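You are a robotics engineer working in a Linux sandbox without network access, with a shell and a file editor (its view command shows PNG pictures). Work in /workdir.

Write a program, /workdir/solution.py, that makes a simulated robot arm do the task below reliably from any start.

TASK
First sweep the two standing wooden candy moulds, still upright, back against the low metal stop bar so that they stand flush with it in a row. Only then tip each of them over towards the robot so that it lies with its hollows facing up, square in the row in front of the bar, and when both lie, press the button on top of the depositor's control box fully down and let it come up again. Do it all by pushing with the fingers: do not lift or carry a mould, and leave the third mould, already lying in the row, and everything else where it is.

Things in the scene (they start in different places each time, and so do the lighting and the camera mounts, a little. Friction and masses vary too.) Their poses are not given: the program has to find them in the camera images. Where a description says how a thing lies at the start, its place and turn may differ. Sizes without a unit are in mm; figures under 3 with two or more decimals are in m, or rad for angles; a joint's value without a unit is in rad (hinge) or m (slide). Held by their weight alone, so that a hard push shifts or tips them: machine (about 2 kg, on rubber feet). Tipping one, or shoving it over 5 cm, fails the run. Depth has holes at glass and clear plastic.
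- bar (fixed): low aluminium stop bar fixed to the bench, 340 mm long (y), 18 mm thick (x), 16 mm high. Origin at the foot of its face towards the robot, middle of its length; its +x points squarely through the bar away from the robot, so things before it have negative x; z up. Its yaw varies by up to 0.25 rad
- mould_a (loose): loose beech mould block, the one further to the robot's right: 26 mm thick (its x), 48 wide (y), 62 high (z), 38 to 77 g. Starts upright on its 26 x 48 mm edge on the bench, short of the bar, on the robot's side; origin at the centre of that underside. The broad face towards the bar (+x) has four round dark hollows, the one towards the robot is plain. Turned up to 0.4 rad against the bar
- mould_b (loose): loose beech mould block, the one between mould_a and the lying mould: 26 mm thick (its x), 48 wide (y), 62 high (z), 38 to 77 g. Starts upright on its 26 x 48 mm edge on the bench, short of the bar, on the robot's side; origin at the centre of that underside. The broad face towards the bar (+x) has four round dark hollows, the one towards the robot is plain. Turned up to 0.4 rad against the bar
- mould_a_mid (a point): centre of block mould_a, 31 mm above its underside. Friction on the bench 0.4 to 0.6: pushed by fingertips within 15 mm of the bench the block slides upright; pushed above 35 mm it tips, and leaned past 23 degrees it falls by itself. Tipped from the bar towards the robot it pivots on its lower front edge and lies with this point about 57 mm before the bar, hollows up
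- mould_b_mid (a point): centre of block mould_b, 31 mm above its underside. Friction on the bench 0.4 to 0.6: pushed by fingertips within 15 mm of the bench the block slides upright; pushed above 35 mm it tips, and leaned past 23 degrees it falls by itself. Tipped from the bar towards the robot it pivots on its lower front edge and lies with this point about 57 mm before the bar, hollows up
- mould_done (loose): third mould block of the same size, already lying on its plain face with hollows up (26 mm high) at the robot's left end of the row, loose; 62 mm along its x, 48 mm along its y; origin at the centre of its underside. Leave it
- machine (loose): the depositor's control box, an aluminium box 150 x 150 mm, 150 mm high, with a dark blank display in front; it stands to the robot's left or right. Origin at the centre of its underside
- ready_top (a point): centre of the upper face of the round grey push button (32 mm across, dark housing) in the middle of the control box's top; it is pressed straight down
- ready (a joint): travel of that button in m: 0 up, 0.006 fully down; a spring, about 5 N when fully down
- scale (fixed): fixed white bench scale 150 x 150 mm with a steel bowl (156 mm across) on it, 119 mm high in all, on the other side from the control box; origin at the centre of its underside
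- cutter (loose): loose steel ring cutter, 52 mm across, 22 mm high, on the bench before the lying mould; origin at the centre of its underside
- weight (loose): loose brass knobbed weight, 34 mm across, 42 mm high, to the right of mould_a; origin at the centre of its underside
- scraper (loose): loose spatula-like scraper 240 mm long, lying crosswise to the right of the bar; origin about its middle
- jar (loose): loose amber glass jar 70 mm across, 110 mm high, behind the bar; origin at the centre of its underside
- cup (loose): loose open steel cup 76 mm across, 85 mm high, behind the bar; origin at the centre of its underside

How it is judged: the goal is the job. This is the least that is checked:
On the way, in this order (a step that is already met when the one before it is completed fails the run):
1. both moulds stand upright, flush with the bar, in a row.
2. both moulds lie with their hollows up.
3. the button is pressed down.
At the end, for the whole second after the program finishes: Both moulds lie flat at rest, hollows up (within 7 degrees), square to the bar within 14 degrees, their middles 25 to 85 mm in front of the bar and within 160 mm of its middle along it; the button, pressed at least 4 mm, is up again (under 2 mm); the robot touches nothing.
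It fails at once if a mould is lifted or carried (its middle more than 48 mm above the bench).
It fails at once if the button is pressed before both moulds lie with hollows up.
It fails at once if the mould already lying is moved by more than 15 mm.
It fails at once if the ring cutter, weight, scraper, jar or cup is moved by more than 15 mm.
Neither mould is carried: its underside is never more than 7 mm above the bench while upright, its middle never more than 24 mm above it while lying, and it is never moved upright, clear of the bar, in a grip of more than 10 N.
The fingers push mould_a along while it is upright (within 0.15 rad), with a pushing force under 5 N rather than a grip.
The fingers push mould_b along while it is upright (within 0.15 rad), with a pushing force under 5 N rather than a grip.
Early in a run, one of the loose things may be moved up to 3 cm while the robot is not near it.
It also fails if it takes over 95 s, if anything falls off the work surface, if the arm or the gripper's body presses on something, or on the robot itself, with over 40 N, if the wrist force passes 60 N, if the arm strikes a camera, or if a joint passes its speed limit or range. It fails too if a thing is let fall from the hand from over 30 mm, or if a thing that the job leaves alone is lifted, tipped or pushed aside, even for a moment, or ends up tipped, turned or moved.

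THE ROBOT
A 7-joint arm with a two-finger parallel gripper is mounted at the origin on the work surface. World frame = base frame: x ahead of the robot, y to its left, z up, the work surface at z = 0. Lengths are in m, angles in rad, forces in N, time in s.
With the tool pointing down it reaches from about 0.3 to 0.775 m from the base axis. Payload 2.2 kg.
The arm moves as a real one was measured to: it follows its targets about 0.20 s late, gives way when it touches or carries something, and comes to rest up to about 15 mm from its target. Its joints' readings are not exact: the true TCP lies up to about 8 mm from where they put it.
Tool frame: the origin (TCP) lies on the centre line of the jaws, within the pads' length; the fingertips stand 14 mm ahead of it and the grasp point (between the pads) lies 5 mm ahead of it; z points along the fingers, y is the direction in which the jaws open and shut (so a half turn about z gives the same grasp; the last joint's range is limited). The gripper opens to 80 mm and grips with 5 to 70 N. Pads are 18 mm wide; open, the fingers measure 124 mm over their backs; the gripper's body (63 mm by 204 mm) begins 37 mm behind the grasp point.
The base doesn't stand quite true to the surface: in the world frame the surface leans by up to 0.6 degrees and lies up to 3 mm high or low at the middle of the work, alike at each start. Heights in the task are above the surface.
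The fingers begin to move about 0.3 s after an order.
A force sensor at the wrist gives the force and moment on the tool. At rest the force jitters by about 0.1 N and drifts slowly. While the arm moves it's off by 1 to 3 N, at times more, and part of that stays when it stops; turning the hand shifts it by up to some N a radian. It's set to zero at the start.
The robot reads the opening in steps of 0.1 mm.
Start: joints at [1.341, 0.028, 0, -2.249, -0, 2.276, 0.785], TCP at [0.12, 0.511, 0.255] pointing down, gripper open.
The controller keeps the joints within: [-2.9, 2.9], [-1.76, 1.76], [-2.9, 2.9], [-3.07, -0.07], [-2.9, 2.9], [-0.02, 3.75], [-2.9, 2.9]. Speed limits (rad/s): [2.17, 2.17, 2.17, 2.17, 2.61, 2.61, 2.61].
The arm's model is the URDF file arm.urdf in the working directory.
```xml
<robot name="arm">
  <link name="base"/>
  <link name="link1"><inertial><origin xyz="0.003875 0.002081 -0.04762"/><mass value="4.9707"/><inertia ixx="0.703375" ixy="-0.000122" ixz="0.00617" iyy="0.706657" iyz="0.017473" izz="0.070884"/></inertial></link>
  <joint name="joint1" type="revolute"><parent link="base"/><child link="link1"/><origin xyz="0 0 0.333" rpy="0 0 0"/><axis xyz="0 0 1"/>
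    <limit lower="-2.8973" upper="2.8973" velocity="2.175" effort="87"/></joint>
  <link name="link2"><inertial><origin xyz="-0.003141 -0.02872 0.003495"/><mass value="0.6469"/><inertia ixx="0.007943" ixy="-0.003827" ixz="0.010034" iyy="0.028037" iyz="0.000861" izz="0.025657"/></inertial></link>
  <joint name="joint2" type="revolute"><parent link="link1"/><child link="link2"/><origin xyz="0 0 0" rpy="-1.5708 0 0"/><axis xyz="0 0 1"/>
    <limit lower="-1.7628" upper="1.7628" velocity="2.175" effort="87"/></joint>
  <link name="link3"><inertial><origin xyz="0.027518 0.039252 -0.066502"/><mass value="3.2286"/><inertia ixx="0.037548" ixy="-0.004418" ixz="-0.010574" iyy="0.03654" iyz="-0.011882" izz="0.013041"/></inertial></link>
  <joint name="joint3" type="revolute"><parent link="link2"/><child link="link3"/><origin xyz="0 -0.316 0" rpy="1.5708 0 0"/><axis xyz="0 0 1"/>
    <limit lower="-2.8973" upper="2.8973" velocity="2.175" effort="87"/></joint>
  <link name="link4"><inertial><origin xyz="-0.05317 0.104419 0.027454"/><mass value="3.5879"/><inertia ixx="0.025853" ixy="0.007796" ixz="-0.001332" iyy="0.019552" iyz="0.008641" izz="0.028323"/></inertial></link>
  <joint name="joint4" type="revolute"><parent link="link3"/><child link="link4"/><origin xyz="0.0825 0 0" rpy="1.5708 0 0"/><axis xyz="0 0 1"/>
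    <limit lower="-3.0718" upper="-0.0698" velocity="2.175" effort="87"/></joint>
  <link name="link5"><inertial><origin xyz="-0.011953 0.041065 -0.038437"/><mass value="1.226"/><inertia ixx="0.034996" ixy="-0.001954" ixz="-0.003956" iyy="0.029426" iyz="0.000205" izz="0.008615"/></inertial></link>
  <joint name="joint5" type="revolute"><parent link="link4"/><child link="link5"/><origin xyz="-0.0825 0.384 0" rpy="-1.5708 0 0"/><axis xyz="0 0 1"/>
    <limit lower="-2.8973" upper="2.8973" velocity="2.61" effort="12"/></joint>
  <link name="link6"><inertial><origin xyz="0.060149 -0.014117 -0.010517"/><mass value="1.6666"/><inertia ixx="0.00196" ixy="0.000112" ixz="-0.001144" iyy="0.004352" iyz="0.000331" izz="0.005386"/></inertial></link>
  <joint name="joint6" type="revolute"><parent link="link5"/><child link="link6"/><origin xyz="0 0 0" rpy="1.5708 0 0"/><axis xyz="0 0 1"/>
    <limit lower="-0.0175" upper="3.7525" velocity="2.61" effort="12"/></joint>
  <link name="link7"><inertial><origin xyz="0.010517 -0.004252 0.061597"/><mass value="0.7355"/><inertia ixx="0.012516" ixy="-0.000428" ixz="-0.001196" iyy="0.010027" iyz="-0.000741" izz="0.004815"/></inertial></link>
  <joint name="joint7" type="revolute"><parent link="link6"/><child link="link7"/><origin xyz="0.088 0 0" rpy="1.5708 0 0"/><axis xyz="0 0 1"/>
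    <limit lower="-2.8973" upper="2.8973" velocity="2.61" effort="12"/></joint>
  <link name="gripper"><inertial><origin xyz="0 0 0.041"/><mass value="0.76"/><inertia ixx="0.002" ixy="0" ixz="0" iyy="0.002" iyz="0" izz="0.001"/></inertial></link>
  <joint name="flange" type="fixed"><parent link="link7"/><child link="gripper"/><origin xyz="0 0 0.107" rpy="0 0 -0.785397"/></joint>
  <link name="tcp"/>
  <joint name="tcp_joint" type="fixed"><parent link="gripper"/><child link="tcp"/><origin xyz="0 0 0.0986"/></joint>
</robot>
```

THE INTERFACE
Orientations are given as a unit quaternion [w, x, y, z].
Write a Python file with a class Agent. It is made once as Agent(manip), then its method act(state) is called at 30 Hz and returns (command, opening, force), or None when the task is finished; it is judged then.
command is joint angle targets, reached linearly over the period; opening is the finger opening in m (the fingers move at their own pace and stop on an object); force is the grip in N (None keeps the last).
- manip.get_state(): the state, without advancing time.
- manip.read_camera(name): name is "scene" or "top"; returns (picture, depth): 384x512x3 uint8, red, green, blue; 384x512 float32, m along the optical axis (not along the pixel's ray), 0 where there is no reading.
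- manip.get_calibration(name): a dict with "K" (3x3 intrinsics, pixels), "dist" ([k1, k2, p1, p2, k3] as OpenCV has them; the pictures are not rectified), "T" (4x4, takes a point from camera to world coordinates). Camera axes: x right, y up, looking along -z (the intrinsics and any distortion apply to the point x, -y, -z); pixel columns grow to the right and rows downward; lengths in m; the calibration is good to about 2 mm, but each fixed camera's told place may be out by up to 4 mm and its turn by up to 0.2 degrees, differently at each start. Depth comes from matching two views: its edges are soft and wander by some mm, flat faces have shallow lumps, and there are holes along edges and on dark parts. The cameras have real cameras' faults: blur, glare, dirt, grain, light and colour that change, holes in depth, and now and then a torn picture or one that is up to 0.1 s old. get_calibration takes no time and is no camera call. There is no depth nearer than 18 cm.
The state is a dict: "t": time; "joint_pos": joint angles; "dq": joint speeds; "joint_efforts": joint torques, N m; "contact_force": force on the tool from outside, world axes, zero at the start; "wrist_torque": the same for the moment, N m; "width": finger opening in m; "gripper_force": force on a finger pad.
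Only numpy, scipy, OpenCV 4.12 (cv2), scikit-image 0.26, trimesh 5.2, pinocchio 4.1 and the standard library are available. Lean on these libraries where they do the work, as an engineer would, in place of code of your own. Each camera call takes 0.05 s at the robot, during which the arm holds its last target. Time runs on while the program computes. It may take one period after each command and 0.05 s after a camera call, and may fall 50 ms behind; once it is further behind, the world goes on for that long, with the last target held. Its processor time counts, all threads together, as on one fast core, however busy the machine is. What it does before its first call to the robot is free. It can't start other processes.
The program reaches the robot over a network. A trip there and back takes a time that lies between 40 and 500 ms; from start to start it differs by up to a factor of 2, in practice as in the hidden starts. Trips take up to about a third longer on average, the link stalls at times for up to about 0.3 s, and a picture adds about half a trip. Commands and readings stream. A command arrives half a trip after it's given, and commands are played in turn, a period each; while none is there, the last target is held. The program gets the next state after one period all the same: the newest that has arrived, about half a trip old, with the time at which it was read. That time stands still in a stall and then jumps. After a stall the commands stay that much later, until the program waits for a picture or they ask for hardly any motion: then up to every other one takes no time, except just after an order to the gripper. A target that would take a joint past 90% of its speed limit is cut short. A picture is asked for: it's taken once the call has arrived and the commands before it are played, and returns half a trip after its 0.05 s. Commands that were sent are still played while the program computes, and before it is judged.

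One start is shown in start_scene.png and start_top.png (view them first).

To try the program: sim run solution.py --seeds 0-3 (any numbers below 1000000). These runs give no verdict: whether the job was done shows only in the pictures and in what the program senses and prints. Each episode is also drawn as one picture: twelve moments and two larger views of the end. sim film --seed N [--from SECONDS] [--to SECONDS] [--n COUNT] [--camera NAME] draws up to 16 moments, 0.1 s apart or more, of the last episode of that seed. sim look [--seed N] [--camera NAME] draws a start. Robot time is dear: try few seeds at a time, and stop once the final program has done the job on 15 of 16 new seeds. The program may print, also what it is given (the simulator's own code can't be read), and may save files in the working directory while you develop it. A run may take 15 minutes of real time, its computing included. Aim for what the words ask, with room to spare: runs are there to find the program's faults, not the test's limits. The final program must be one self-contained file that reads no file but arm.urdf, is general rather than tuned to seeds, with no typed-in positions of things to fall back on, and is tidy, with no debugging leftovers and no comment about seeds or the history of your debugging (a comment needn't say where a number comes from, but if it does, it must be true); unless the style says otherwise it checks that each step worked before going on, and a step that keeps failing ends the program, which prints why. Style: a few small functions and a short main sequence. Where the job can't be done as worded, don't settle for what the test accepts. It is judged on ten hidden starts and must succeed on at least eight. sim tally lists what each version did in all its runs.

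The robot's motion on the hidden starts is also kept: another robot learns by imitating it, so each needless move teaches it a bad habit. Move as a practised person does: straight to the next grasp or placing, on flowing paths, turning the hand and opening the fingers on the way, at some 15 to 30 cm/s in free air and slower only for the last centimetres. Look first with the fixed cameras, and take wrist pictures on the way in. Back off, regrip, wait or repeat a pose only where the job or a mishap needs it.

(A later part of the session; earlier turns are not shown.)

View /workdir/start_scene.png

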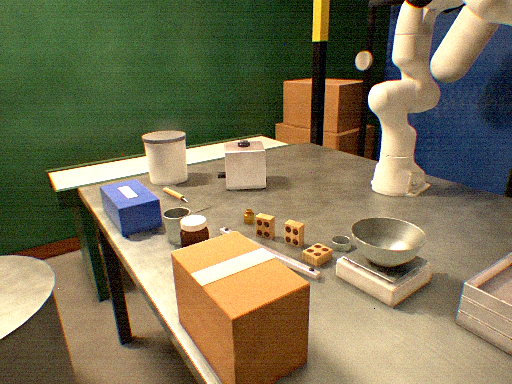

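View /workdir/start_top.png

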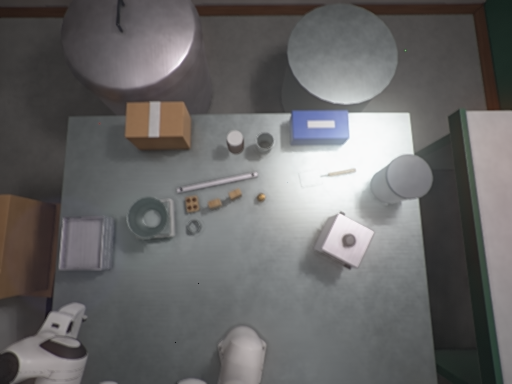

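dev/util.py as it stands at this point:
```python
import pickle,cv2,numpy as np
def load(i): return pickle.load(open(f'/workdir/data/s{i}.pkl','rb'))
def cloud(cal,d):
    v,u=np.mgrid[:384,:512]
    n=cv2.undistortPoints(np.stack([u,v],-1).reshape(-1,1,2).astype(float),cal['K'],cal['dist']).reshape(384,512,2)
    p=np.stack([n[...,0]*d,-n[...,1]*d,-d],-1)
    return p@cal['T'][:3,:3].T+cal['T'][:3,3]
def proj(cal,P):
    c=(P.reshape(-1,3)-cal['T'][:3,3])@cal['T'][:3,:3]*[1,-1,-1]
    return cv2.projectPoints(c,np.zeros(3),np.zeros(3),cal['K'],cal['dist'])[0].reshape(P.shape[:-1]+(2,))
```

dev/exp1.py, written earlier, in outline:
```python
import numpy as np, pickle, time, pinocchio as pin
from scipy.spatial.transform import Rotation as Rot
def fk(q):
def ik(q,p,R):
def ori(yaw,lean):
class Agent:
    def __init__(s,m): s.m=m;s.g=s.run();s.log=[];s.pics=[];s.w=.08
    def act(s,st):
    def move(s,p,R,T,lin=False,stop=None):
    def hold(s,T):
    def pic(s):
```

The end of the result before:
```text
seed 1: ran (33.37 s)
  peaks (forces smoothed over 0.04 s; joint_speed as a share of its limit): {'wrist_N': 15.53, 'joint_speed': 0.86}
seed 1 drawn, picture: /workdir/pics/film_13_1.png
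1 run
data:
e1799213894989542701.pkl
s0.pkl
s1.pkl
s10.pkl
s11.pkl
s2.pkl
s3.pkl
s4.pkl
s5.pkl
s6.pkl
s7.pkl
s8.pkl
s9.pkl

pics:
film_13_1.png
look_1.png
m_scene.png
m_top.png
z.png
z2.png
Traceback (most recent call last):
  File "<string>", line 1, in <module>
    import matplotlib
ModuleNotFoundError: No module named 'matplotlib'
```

View /workdir/pics/film_13_1.png

```bash
cd /workdir; mv data/e1799*.pkl data/e1.pkl; cat > dev/a1.py <<'E'
from util import *
from exp1 import fk
np.set_printoptions(precision=1,suppress=True,linewidth=200)
d=pickle.load(open('data/e1.pkl','rb'))
for i,(c,st) in enumerate(d['log']):
    if i%8==0:
        p=fk(c)[0];a=fk(st['joint_pos'])[0]
        print(i,'%.2f'%st['t'],p*1e3,(a-p)*1e3,(st['joint_pos']-c)*1e3,st['contact_force'])
rows=[]
for P in d['pics'][1:]:
    p=fk(P['st']['joint_pos'])[0];r=[]
    for c in('top','scene'):
        cal=d['cal'][c];im,D=P[c];u,v=proj(cal,p+[0,0,.03]).astype(int)
        sl=np.s_[v-45:v+45,u-55:u+55]
        z=cloud(cal,D)[...,2]
        h=cv2.applyColorMap(np.clip((z-p[2]+.05)/.2*255,0,255).astype(np.uint8),cv2.COLORMAP_TURBO);h[D==0]=0
        r+=[cv2.resize(x[sl],None,fx=4,fy=4,interpolation=cv2.INTER_CUBIC) for x in(im[...,::-1],h)]
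    rows.append(np.hstack(r))
cv2.imwrite('pics/z.png',np.vstack(rows[:6]))
E
python dev/a1.py
```

View /workdir/pics/z.png

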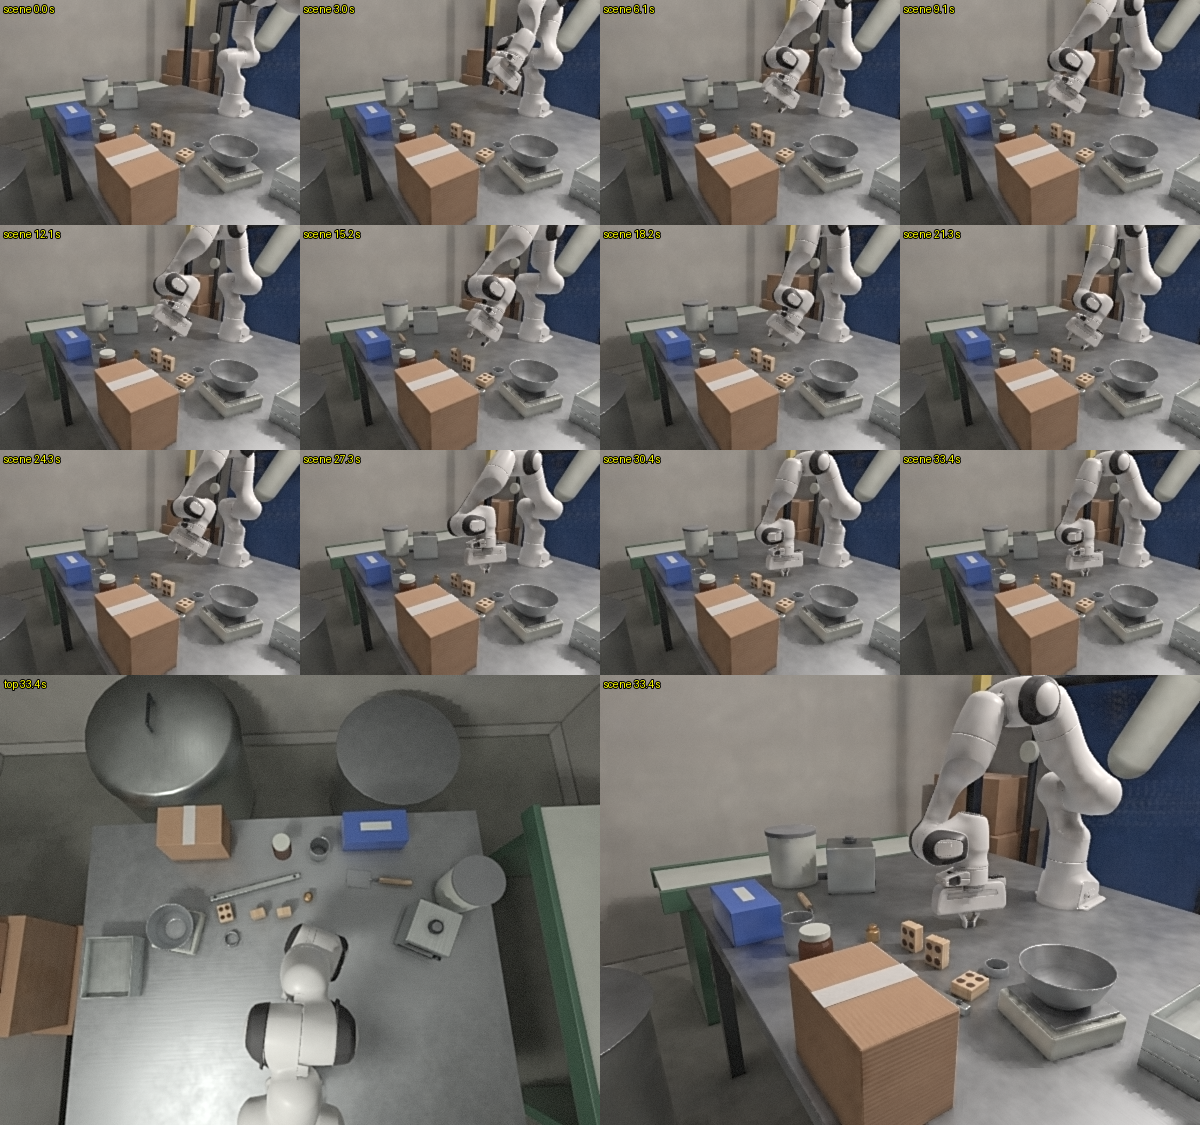

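```text
0 0.00 [119.4 510.4 254.1] [-0.  0.  0.] [-0.  0.  0.  0.  0. -0.  0.] [0. 0. 0.]
8 0.71 [123.7 504.5 253.9] [-4.3  5.8  0.1] [ 5.  13.2  3.4 17.3 11.8 -5.4  3.9] [-0.   0.  -0.2]
16 0.97 [143.6 477.4 252.9] [-23.7  31.3  -0.6] [ 33.1  73.   15.   91.6  68.6 -30.4  21.6] [-0.1  0.5  0.2]
24 1.23 [182.5 424.2 251.1] [-48.9  70.6  -4. ] [ 91.2 170.5  25.4 203.  156.4 -77.3  55.4] [-0.7  1.   0.1]
32 1.47 [236.2 350.9 248.6] [-72.7 111.4  -3.6] [ 189.6  247.4   34.1  288.9  258.1 -132.4   97.2] [-0.1  1.7 -0.7]
40 1.77 [295.8 269.5 245.8] [-72.6 120.   -2.4] [ 287.8  222.8   35.   261.5  305.5 -193.7  134.6] [-1.7  1.4  0.9]
48 2.04 [350.9 194.4 243.2] [-64.2 109.2  -1.4] [ 371.5  109.7   21.4  163.8  328.4 -269.8  135.1] [-1.2  0.9  1.1]
56 2.30 [392.  138.3 241.3] [-51.6  84.3  -0.4] [ 399.3  -29.5  -33.2   34.9  348.4 -294.8   38.6] [0.6 0.7 1.2]
64 2.57 [414.2 107.9 240.3] [-32.9  46.1   2.6] [ 310.1  -95.5  -87.9  -60.6  332.5 -205.3 -110. ] [-0.9  0.4  0.2]
72 2.83 [419.9 100.1 240. ] [-18.2   9.4   1.3] [ 130.9  -73.   -68.   -71.1  185.5  -78.6 -132.6] [-1.2 -0.1  1.4]
80 3.10 [422.9  94.2 234.2] [-10.8   1.1   4.3] [  63.1  -59.3  -41.1  -60.1  153.2  -38.6 -142.1] [-1.6  0.4  1.1]
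88 3.37 [441.9  56.2 196.2] [-27.2  38.8  40.1] [  -1.7 -235.5   73.  -250.8  862.   -62.3 -812.1] [-1.8  1.2  1.4]
96 3.64 [463.9  12.2 152.2] [-45.1  61.9  67.7] [   76.5  -331.4   -91.2  -306.6  1104.4     0.3 -1132.2] [-1.3  1.   0.3]
104 3.90 [470.   0. 140.] [-39.   40.9  49.2] [ 105.1 -232.2 -127.4 -186.6  640.7   30.2 -721.5] [-2.5  1.2  0.9]
112 4.16 [470.   0. 140.] [-16.   12.9  14.8] [  25.3  -76.9  -38.6  -66.   248.6    6.2 -203.9] [-0.6 -0.1  1.2]
120 4.44 [470.   0. 140.] [-4.8 13.8 -1. ] [  9.9  -6.8 -17.2 -17.2 220.5   1.7 -48.5] [-1.9  0.   0.7]
128 4.71 [470.   0. 140.] [-3.4 14.5 -0.5] [  9.9  -5.4 -15.8 -13.8 220.5   1.7 -35.6] [-1.9 -0.2  0.8]
136 5.50 [470.1   0.  140. ] [-3.5 14.5 -0.5] [  1.9  -5.5  -9.  -14.1 225.4   1.5 -40.8] [-2.   0.   0.8]
144 5.77 [477.6   0.  140. ] [-11.   14.5  -0.5] [-24.3 -23.   14.  -40.5 237.1  -7.3 -55.9] [-2.2  0.2  0.8]
152 6.02 [501.7   0.  140. ] [-33.5  14.4   0.6] [ -42.2  -79.2   30.8 -122.7  238.9  -36.5  -49.2] [-2.4  0.3  0.7]
160 6.29 [534.3   0.  140. ] [-52.2  15.3   3.7] [ -42.5 -137.1   33.8 -207.2  236.7  -80.   -38.5] [-2.1 -0.   0.7]
168 6.56 [560.2   0.  140. ] [-50.7  17.2   5.5] [ -33.  -142.9   26.9 -217.9  234.4  -94.6  -34.7] [-2.4  0.6  1.1]
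176 6.83 [569.7   0.  140. ] [-29.4  18.8   5.5] [ -25.3  -92.9   19.3 -142.6  233.6  -69.1  -34.5] [-2.1  0.3  0.1]
184 7.08 [570.   0. 140.] [-9.3 20.   3.1] [-20.4 -38.2  14.5 -62.5 233.6 -39.2 -34.5] [-1.9  0.   1. ]
192 7.37 [570.   0. 140.] [-2.4 20.5  0.9] [-19.  -15.1  13.1 -31.6 233.3 -26.8 -34.5] [-2.3 -0.1  1. ]
200 7.62 [570.   0. 140.] [-1.8 20.5  0.9] [-18.9 -13.2  12.9 -28.4 233.2 -24.5 -34.5] [-2.2  0.1  0.7]
208 7.89 [570.   0. 140.] [-1.8 20.6  0.9] [-18.9 -13.2  12.9 -28.2 233.2 -24.2 -34.5] [-2.2 -0.1  0.8]
216 8.68 [565.3   0.  140. ] [ 2.9 20.6  0.9] [-17.9  -1.6  11.9  -9.3 233.7 -16.9 -34.8] [-2.2 -0.   0.9]
224 8.94 [560.   0. 140.] [ 8.1 20.6  0.9] [-16.8  11.4  10.6  12.  234.1  -8.  -35.3] [-2.3 -0.1  0.9]
232 9.22 [554.7   0.  140. ] [12.5 20.6  0.3] [-15.7  24.5   9.4  31.6 234.4   1.  -36. ] [-1.8 -0.   1.1]
240 9.47 [549.3   0.  140. ] [13.8 20.6 -2.9] [-14.8  37.4   8.3  43.6 235.6   8.9 -37.1] [-2.  -0.1  0.7]
248 9.74 [544.   0. 140.] [14.4 20.7 -6. ] [-13.9  48.6   7.2  53.1 237.1  16.7 -38.6] [-1.6  0.   1.1]
256 10.01 [538.7   0.  140. ] [14.2 20.8 -6.1] [-13.3  50.8   6.3  56.9 238.9  24.4 -39.5] [-1.8  0.   0.6]
264 10.28 [533.3   0.  140. ] [13.5 20.9 -5.6] [-12.9  50.5   5.5  58.5 241.1  31.9 -40.2] [-1.6 -0.4  0.8]
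272 10.54 [528.   0. 140.] [13.3 20.7 -5.6] [-12.8  50.7   5.   58.8 243.5  33.8 -40.9] [-1.9 -0.1  0.5]
280 10.81 [522.7   0.  140. ] [13.3 20.4 -5.7] [-13.1  50.9   4.8  58.5 246.2  33.7 -41.6] [-2.   0.2  0.7]
288 11.07 [522.7   0.  140. ] [ 7.9 20.  -5.7] [-14.5  38.3   5.7  38.3 248.4  26.4 -41.6] [-2.1  0.1  1.1]
296 11.35 [528.   0. 140.] [-2.1 19.8 -5.4] [-16.4  13.9   7.3   0.5 249.6  12.7 -40.3] [-1.9  0.2  0.6]
304 11.61 [533.3   0.  140. ] [-7.2 19.7 -4.9] [-17.9  -0.2   8.6 -20.3 250.4   3.7 -39.7] [-2.  -0.1  0.6]
312 11.88 [538.7   0.  140. ] [-11.2  19.6  -4. ] [-19.1 -12.9   9.7 -38.2 250.9  -4.9 -39.2] [-2.2 -0.1  0.8]
320 12.14 [544.   0. 140.] [-12.   19.7  -0.6] [-19.8 -25.7  10.6 -48.9 251.3 -12.5 -38.6] [-1.9  0.2  0.5]
328 12.42 [549.3   0.  140. ] [-12.2  20.1   2.2] [-19.6 -35.8  11.4 -57.5 251.4 -20.3 -37.8] [-2.3 -0.3  1.2]
336 12.68 [554.7   0.  140. ] [-12.1  20.5   2.1] [-19.6 -37.6  12.1 -62.  251.4 -28.3 -37.3] [-2.1  0.3  1.4]
344 12.94 [560.   0. 140.] [-11.4  20.9   1.7] [-19.5 -37.7  12.7 -64.6 251.4 -36.3 -37. ] [-1.7  0.2  0.9]
352 13.22 [565.3   0.  140. ] [-11.1  21.4   1.7] [-19.6 -37.7  13.3 -65.5 251.2 -38.7 -36.8] [-1.7 -0.3  1.2]
360 13.47 [570.   0. 140.] [-10.6  21.7   1.8] [-20.2 -36.9  14.  -64.2 251.  -38.3 -36.8] [-2.4 -0.2  0.9]
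368 13.74 [561.8  16.3 140. ] [2.8 5.8 1.8] [-114.2   -5.2   82.2  -11.4  214.1  -18.2  -40.7] [-1.8 -0.1  0.9]
376 14.02 [538.8  62.4 140. ] [ 27.3 -38.2   0.7] [-379.2   37.8  276.9   75.2   73.9   10.6  -12.5] [-1.9 -0.9  0.3]
384 14.28 [521.8  96.4 140. ] [ 31.5 -47.8  -7. ] [-378.8   51.3  279.3  101.4  -85.8   24.    71.3] [-1.8 -0.6  1.4]
392 14.54 [520. 100. 140.] [ 10.1  -7.2 -10.2] [ -87.5   47.1   84.7   61.2 -116.3   28.   121.8] [-1.8  1.8  0.9]
400 14.82 [520. 100. 140.] [ 1.6  5.4 -7.4] [ -3.6  31.8  17.5  30.8 -35.9  21.4  53.1] [-1.5  0.6  0.9]
408 15.07 [520. 100. 140.] [ 1.3 -0.4 -6.1] [ -3.6  26.2   5.8  23.9 -27.3  20.8  37.2] [-1.4  0.5  1.1]
416 15.85 [513.1  91.3 140. ] [ 8.1  8.3 -6.1] [ 68.   57.  -45.3  61.5 -56.9  40.2 104.1] [-1.4  0.6  1.2]
424 16.12 [467.5  34.3 140. ] [52.2 64.3 -7.1] [ 411.7  190.3 -310.3  226.8  181.8  102.    -8.1] [-1.3  0.9  1. ]
432 16.38 [414.6 -31.7 140. ] [ 78.6  93.7 -16.3] [ 411.5  249.1 -286.2  302.2  566.6  108.5 -406.2] [-0.6  1.3  0.8]
440 16.66 [400. -50. 140.] [ 50.9  59.9 -11.2] [ 120.   162.5  -73.1  198.6  627.3   87.7 -351.9] [-2.6 -1.5  1.1]
448 16.92 [400.  -50.  130.3] [23.9 49.5  2.3] [  47.3   57.8  -16.1   97.2  595.9   77.3 -141.4] [-2.  -0.3  1. ]
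456 17.18 [400. -50.  95.] [ 9.  40.7 37.1] [ 28.6 -81.7   4.1  35.8 526.5 146.8  35.5] [-2.9  0.1  0.3]
464 17.46 [400.  -50.   64.6] [ 3.9 32.7 60.4] [  23.9 -173.8    6.9   -5.4  485.5  179.1   91.8] [-2.8 -0.3  1.3]
472 17.72 [400. -50.  60.] [ 1.4 22.9 41.1] [  21.7 -127.6   -0.4  -19.7  473.3  106.3   70.7] [-2.1  0.8  0.5]
480 17.98 [400. -50.  60.] [-3.6 14.2 12.5] [ 12.  -47.3  -2.3 -19.6 473.3  33.1  30.9] [-3.1 -0.   0. ]
488 18.25 [400. -50.  60.] [-4.8 11.4  2.8] [  8.1 -17.7  -2.3 -15.2 473.3  12.   15.5] [-2.6 -0.2  1. ]
496 19.02 [400.  -50.   57.5] [-4.2 10.9  4.1] [ 12.2 -20.8  -5.8 -14.4 470.   14.9  15.4] [-2.9 -0.1  0.9]
504 19.29 [400.  -50.   53.5] [-4.1 10.7  7.9] [ 17.1 -32.7  -9.3 -16.9 465.3  23.6  21.4] [-2.6 -0.   0.6]
512 19.57 [400.  -50.   49.5] [-4.4  9.3  9.7] [ 17.9 -38.6 -11.2 -19.  461.3  26.8  21.9] [-2.7 -0.1  0.7]
520 19.83 [400.  -50.   45.5] [-4.7  7.6 10. ] [ 17.5 -39.6 -12.3 -19.6 457.7  27.5  20.8] [-2.6 -0.1  0.7]
528 20.09 [400.  -50.   41.5] [-4.8  6.3 10.2] [ 17.3 -40.1 -12.9 -19.8 454.3  28.   19.9] [-2.9  0.2  0.6]
536 20.37 [400.  -50.   37.5] [-5.   5.  10.1] [ 17.1 -39.8 -13.3 -19.9 451.1  27.8  19. ] [-2.8 -0.   0.9]
544 20.63 [400.  -50.   33.5] [-5.1  3.9 10.1] [ 17.1 -39.8 -13.6 -20.  448.1  27.8  18.5] [-2.8 -0.2  0.9]
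552 20.89 [400.  -50.   29.5] [-4.9  4.  13.4] [ 18.  -50.  -13.  -22.1 445.3  35.8  19.3] [-4.8  0.8  6.9]
560 21.16 [400.  -50.   25.5] [-4.8  4.1 17.3] [ 19.1 -62.6 -12.7 -25.4 442.6  44.6  20.1] [-4.9  1.3  9. ]
568 21.43 [400. -50.  24.] [-4.7  4.3 18.7] [ 19.4 -67.  -12.2 -26.7 441.6  47.3  18.1] [-5.9  1.9 12.7]
576 21.69 [400. -50.  24.] [-4.7  4.4 18.6] [ 19.  -66.8 -11.5 -26.7 441.6  46.7  15.2] [-6.7  2.4 15.3]
584 21.97 [400. -50.  24.] [-4.6  4.5 18.6] [ 18.8 -66.8 -11.2 -26.7 441.6  46.6  14.1] [-6.9  2.4 15.7]
592 22.73 [402.4 -50.   39.4] [-7.1  4.5  3.3] [ 21.3 -21.3 -17.5 -22.3 450.5   5.8   1. ] [-7.   2.3 15.7]
600 23.00 [411.2 -50.   94.9] [-15.9   4.5 -52.2] [  22.9  131.9  -41.1  -21.9  507.3 -145.8  -78.6] [-7.1  1.7 15.8]
608 23.27 [418.8 -50.  142.7] [-19.7   5.5 -96.4] [  -2.7  242.7  -53.2  -27.1  628.2 -261.5 -233.5] [-3.2  0.  -0. ]
616 23.54 [420.1 -49.9 150. ] [ -6.4  19.2 -69.7] [ -36.1  180.1  -10.3   -1.7  661.  -169.2 -206. ] [-2.5  0.2  0. ]
624 23.81 [426.1 -38.5 150. ] [ -6.6  20.1 -31. ] [ -70.2   47.5   -1.6  -45.9  678.8 -141.  -166.4] [-3.  -1.2  0.8]
632 24.07 [445.4  -2.4 150. ] [-26.4  -7.3 -16.1] [ 199.3 -119.9 -393.6 -204.   825.4 -331.7 -332.7] [-3.4 -0.4  0. ]
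640 24.33 [471.5  46.5 150. ] [-55.5 -30.8 -10. ] [  67.2 -324.7 -277.3 -489.9  582.7 -562.6  -19.3] [-2.7 -3.4  0.1]
648 24.61 [492.2  85.3 150. ] [-74.4 -11.3   0.3] [-177.7 -431.6   34.7 -638.6  431.  -606.7  153. ] [-3.1 -0.7 -0.8]
656 24.87 [499.8  99.6 150. ] [-58.6  28.1  18.1] [-233.7 -340.   172.7 -488.9  344.5 -412.8  164.3] [-3.  -0.7  0.3]
664 25.13 [500. 100. 150.] [ 0.8 62.5 11.7] [-128.  -149.9  120.3 -212.9  325.1 -314.9   86. ] [ 1.2  0.2 -0.1]
672 25.41 [500. 100. 150.] [32.9 70.8 -9.7] [ -36.6  -35.5   35.3  -70.3  325.1 -298.2   22. ] [-0.1 -0.8 -0.8]
680 25.68 [500. 100. 150.] [ 40.1  71.  -10.9] [ -17.4  -16.5   14.3  -37.6  325.1 -287.4    5.8] [-0.4 -0.9 -0.7]
688 26.45 [494.1  93.7 145.4] [47.4 76.9 -5. ] [ -35.5   -2.5   54.6    2.1  292.1 -261.1   38.1] [-0.8 -0.6 -0.5]
696 26.72 [465.9  63.4 123.2] [ 75.7 102.6  16. ] [  12.    48.2   58.9  155.7  274.4 -153.7   89.7] [-1.1 -0.3 -0.2]
704 26.99 [421.3  15.7  88.1] [104.1 128.9  37.3] [108.8  94.4  31.4 312.8 261.9  16.4 156. ] [0.7 0.6 0.9]
712 27.24 [380.8 -27.7  56.4] [ 96.1 130.4  41.3] [180.   86.4   4.6 315.8 259.9 152.4 194.9] [-0.2  0.8  0.7]
720 27.52 [361.6 -48.3  41.3] [60.4 93.4 28.1] [135.7  50.   -7.1 193.3 262.7 156.3 139.8] [-0.  -1.4  0.5]
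728 27.78 [360. -50.  40.] [25.8 53.5  4. ] [ 40.5  39.4  -5.7  76.  260.6  62.8  52.5] [-1.1 -0.9 -0.5]
736 28.05 [360.  -50.   38.8] [11.5 39.7 -3.3] [  2.6  31.8  -4.8  30.4 259.6  25.3  15.5] [-0.1 -0.5 -0.5]
744 28.32 [360.  -50.   34.2] [10.9 39.5  2.4] [  0.1  13.2  -1.9  20.1 256.4  28.7  16.2] [ 0.2 -0.5 -0.2]
752 28.58 [360.  -50.   29.5] [11.  39.2  6.2] [ -1.2   0.8  -0.   13.9 254.1  30.2  16.5] [ 0.2 -0.6 -0.2]
760 28.86 [360.  -50.   24.8] [10.9 38.8  9.4] [ -2.2 -11.4   1.3   6.1 252.5  28.1  15.8] [ 0.1 -0.3 -0.1]
768 29.11 [360.  -50.   20.2] [10.9 38.4 12.3] [ -2.8 -22.    2.2  -0.4 251.3  27.   15.4] [ 0.2 -0.1 -0.3]
776 29.38 [360.  -50.   15.5] [10.1 38.1 12.4] [ -3.3 -24.7   2.8  -4.5 250.5  24.5  14.7] [-0.2 -0.1 -0. ]
784 29.66 [360.  -50.   10.8] [ 8.8 37.9 12.1] [ -3.6 -26.    3.3  -8.7 249.8  21.8  14.1] [ 0.3 -0.2 -0.2]
792 29.92 [360.  -50.    6.2] [ 7.8 37.7 12.4] [ -3.8 -28.8   3.7 -13.1 249.3  20.   13.7] [-0.1 -0.7 -0. ]
800 30.18 [360.  -50.    1.5] [ 7.4 37.5 14.6] [ -4.  -35.8   3.9 -17.3 249.   22.3  13.6] [-1.3  0.2  5.2]
808 30.44 [360.  -50.   -3.2] [ 7.3 37.5 19.3] [ -4.1 -48.2   4.1 -22.  248.7  30.   13.9] [-0.7  0.2  6.2]
816 30.71 [360.  -50.   -7.8] [ 7.3 37.5 23.8] [ -4.2 -60.5   4.3 -26.9 248.4  37.3  14.2] [-0.9  0.2  9.3]
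824 30.98 [360.  -50.   -8.4] [ 7.4 37.5 24.3] [ -4.2 -61.9   4.3 -27.5 248.4  38.   14.2] [-1.1  0.1 12.4]
832 31.25 [360.  -50.   -8.4] [ 7.4 37.5 24.3] [ -4.2 -61.8   4.3 -27.4 248.4  38.   14.2] [-1.4  0.2 13.7]
```

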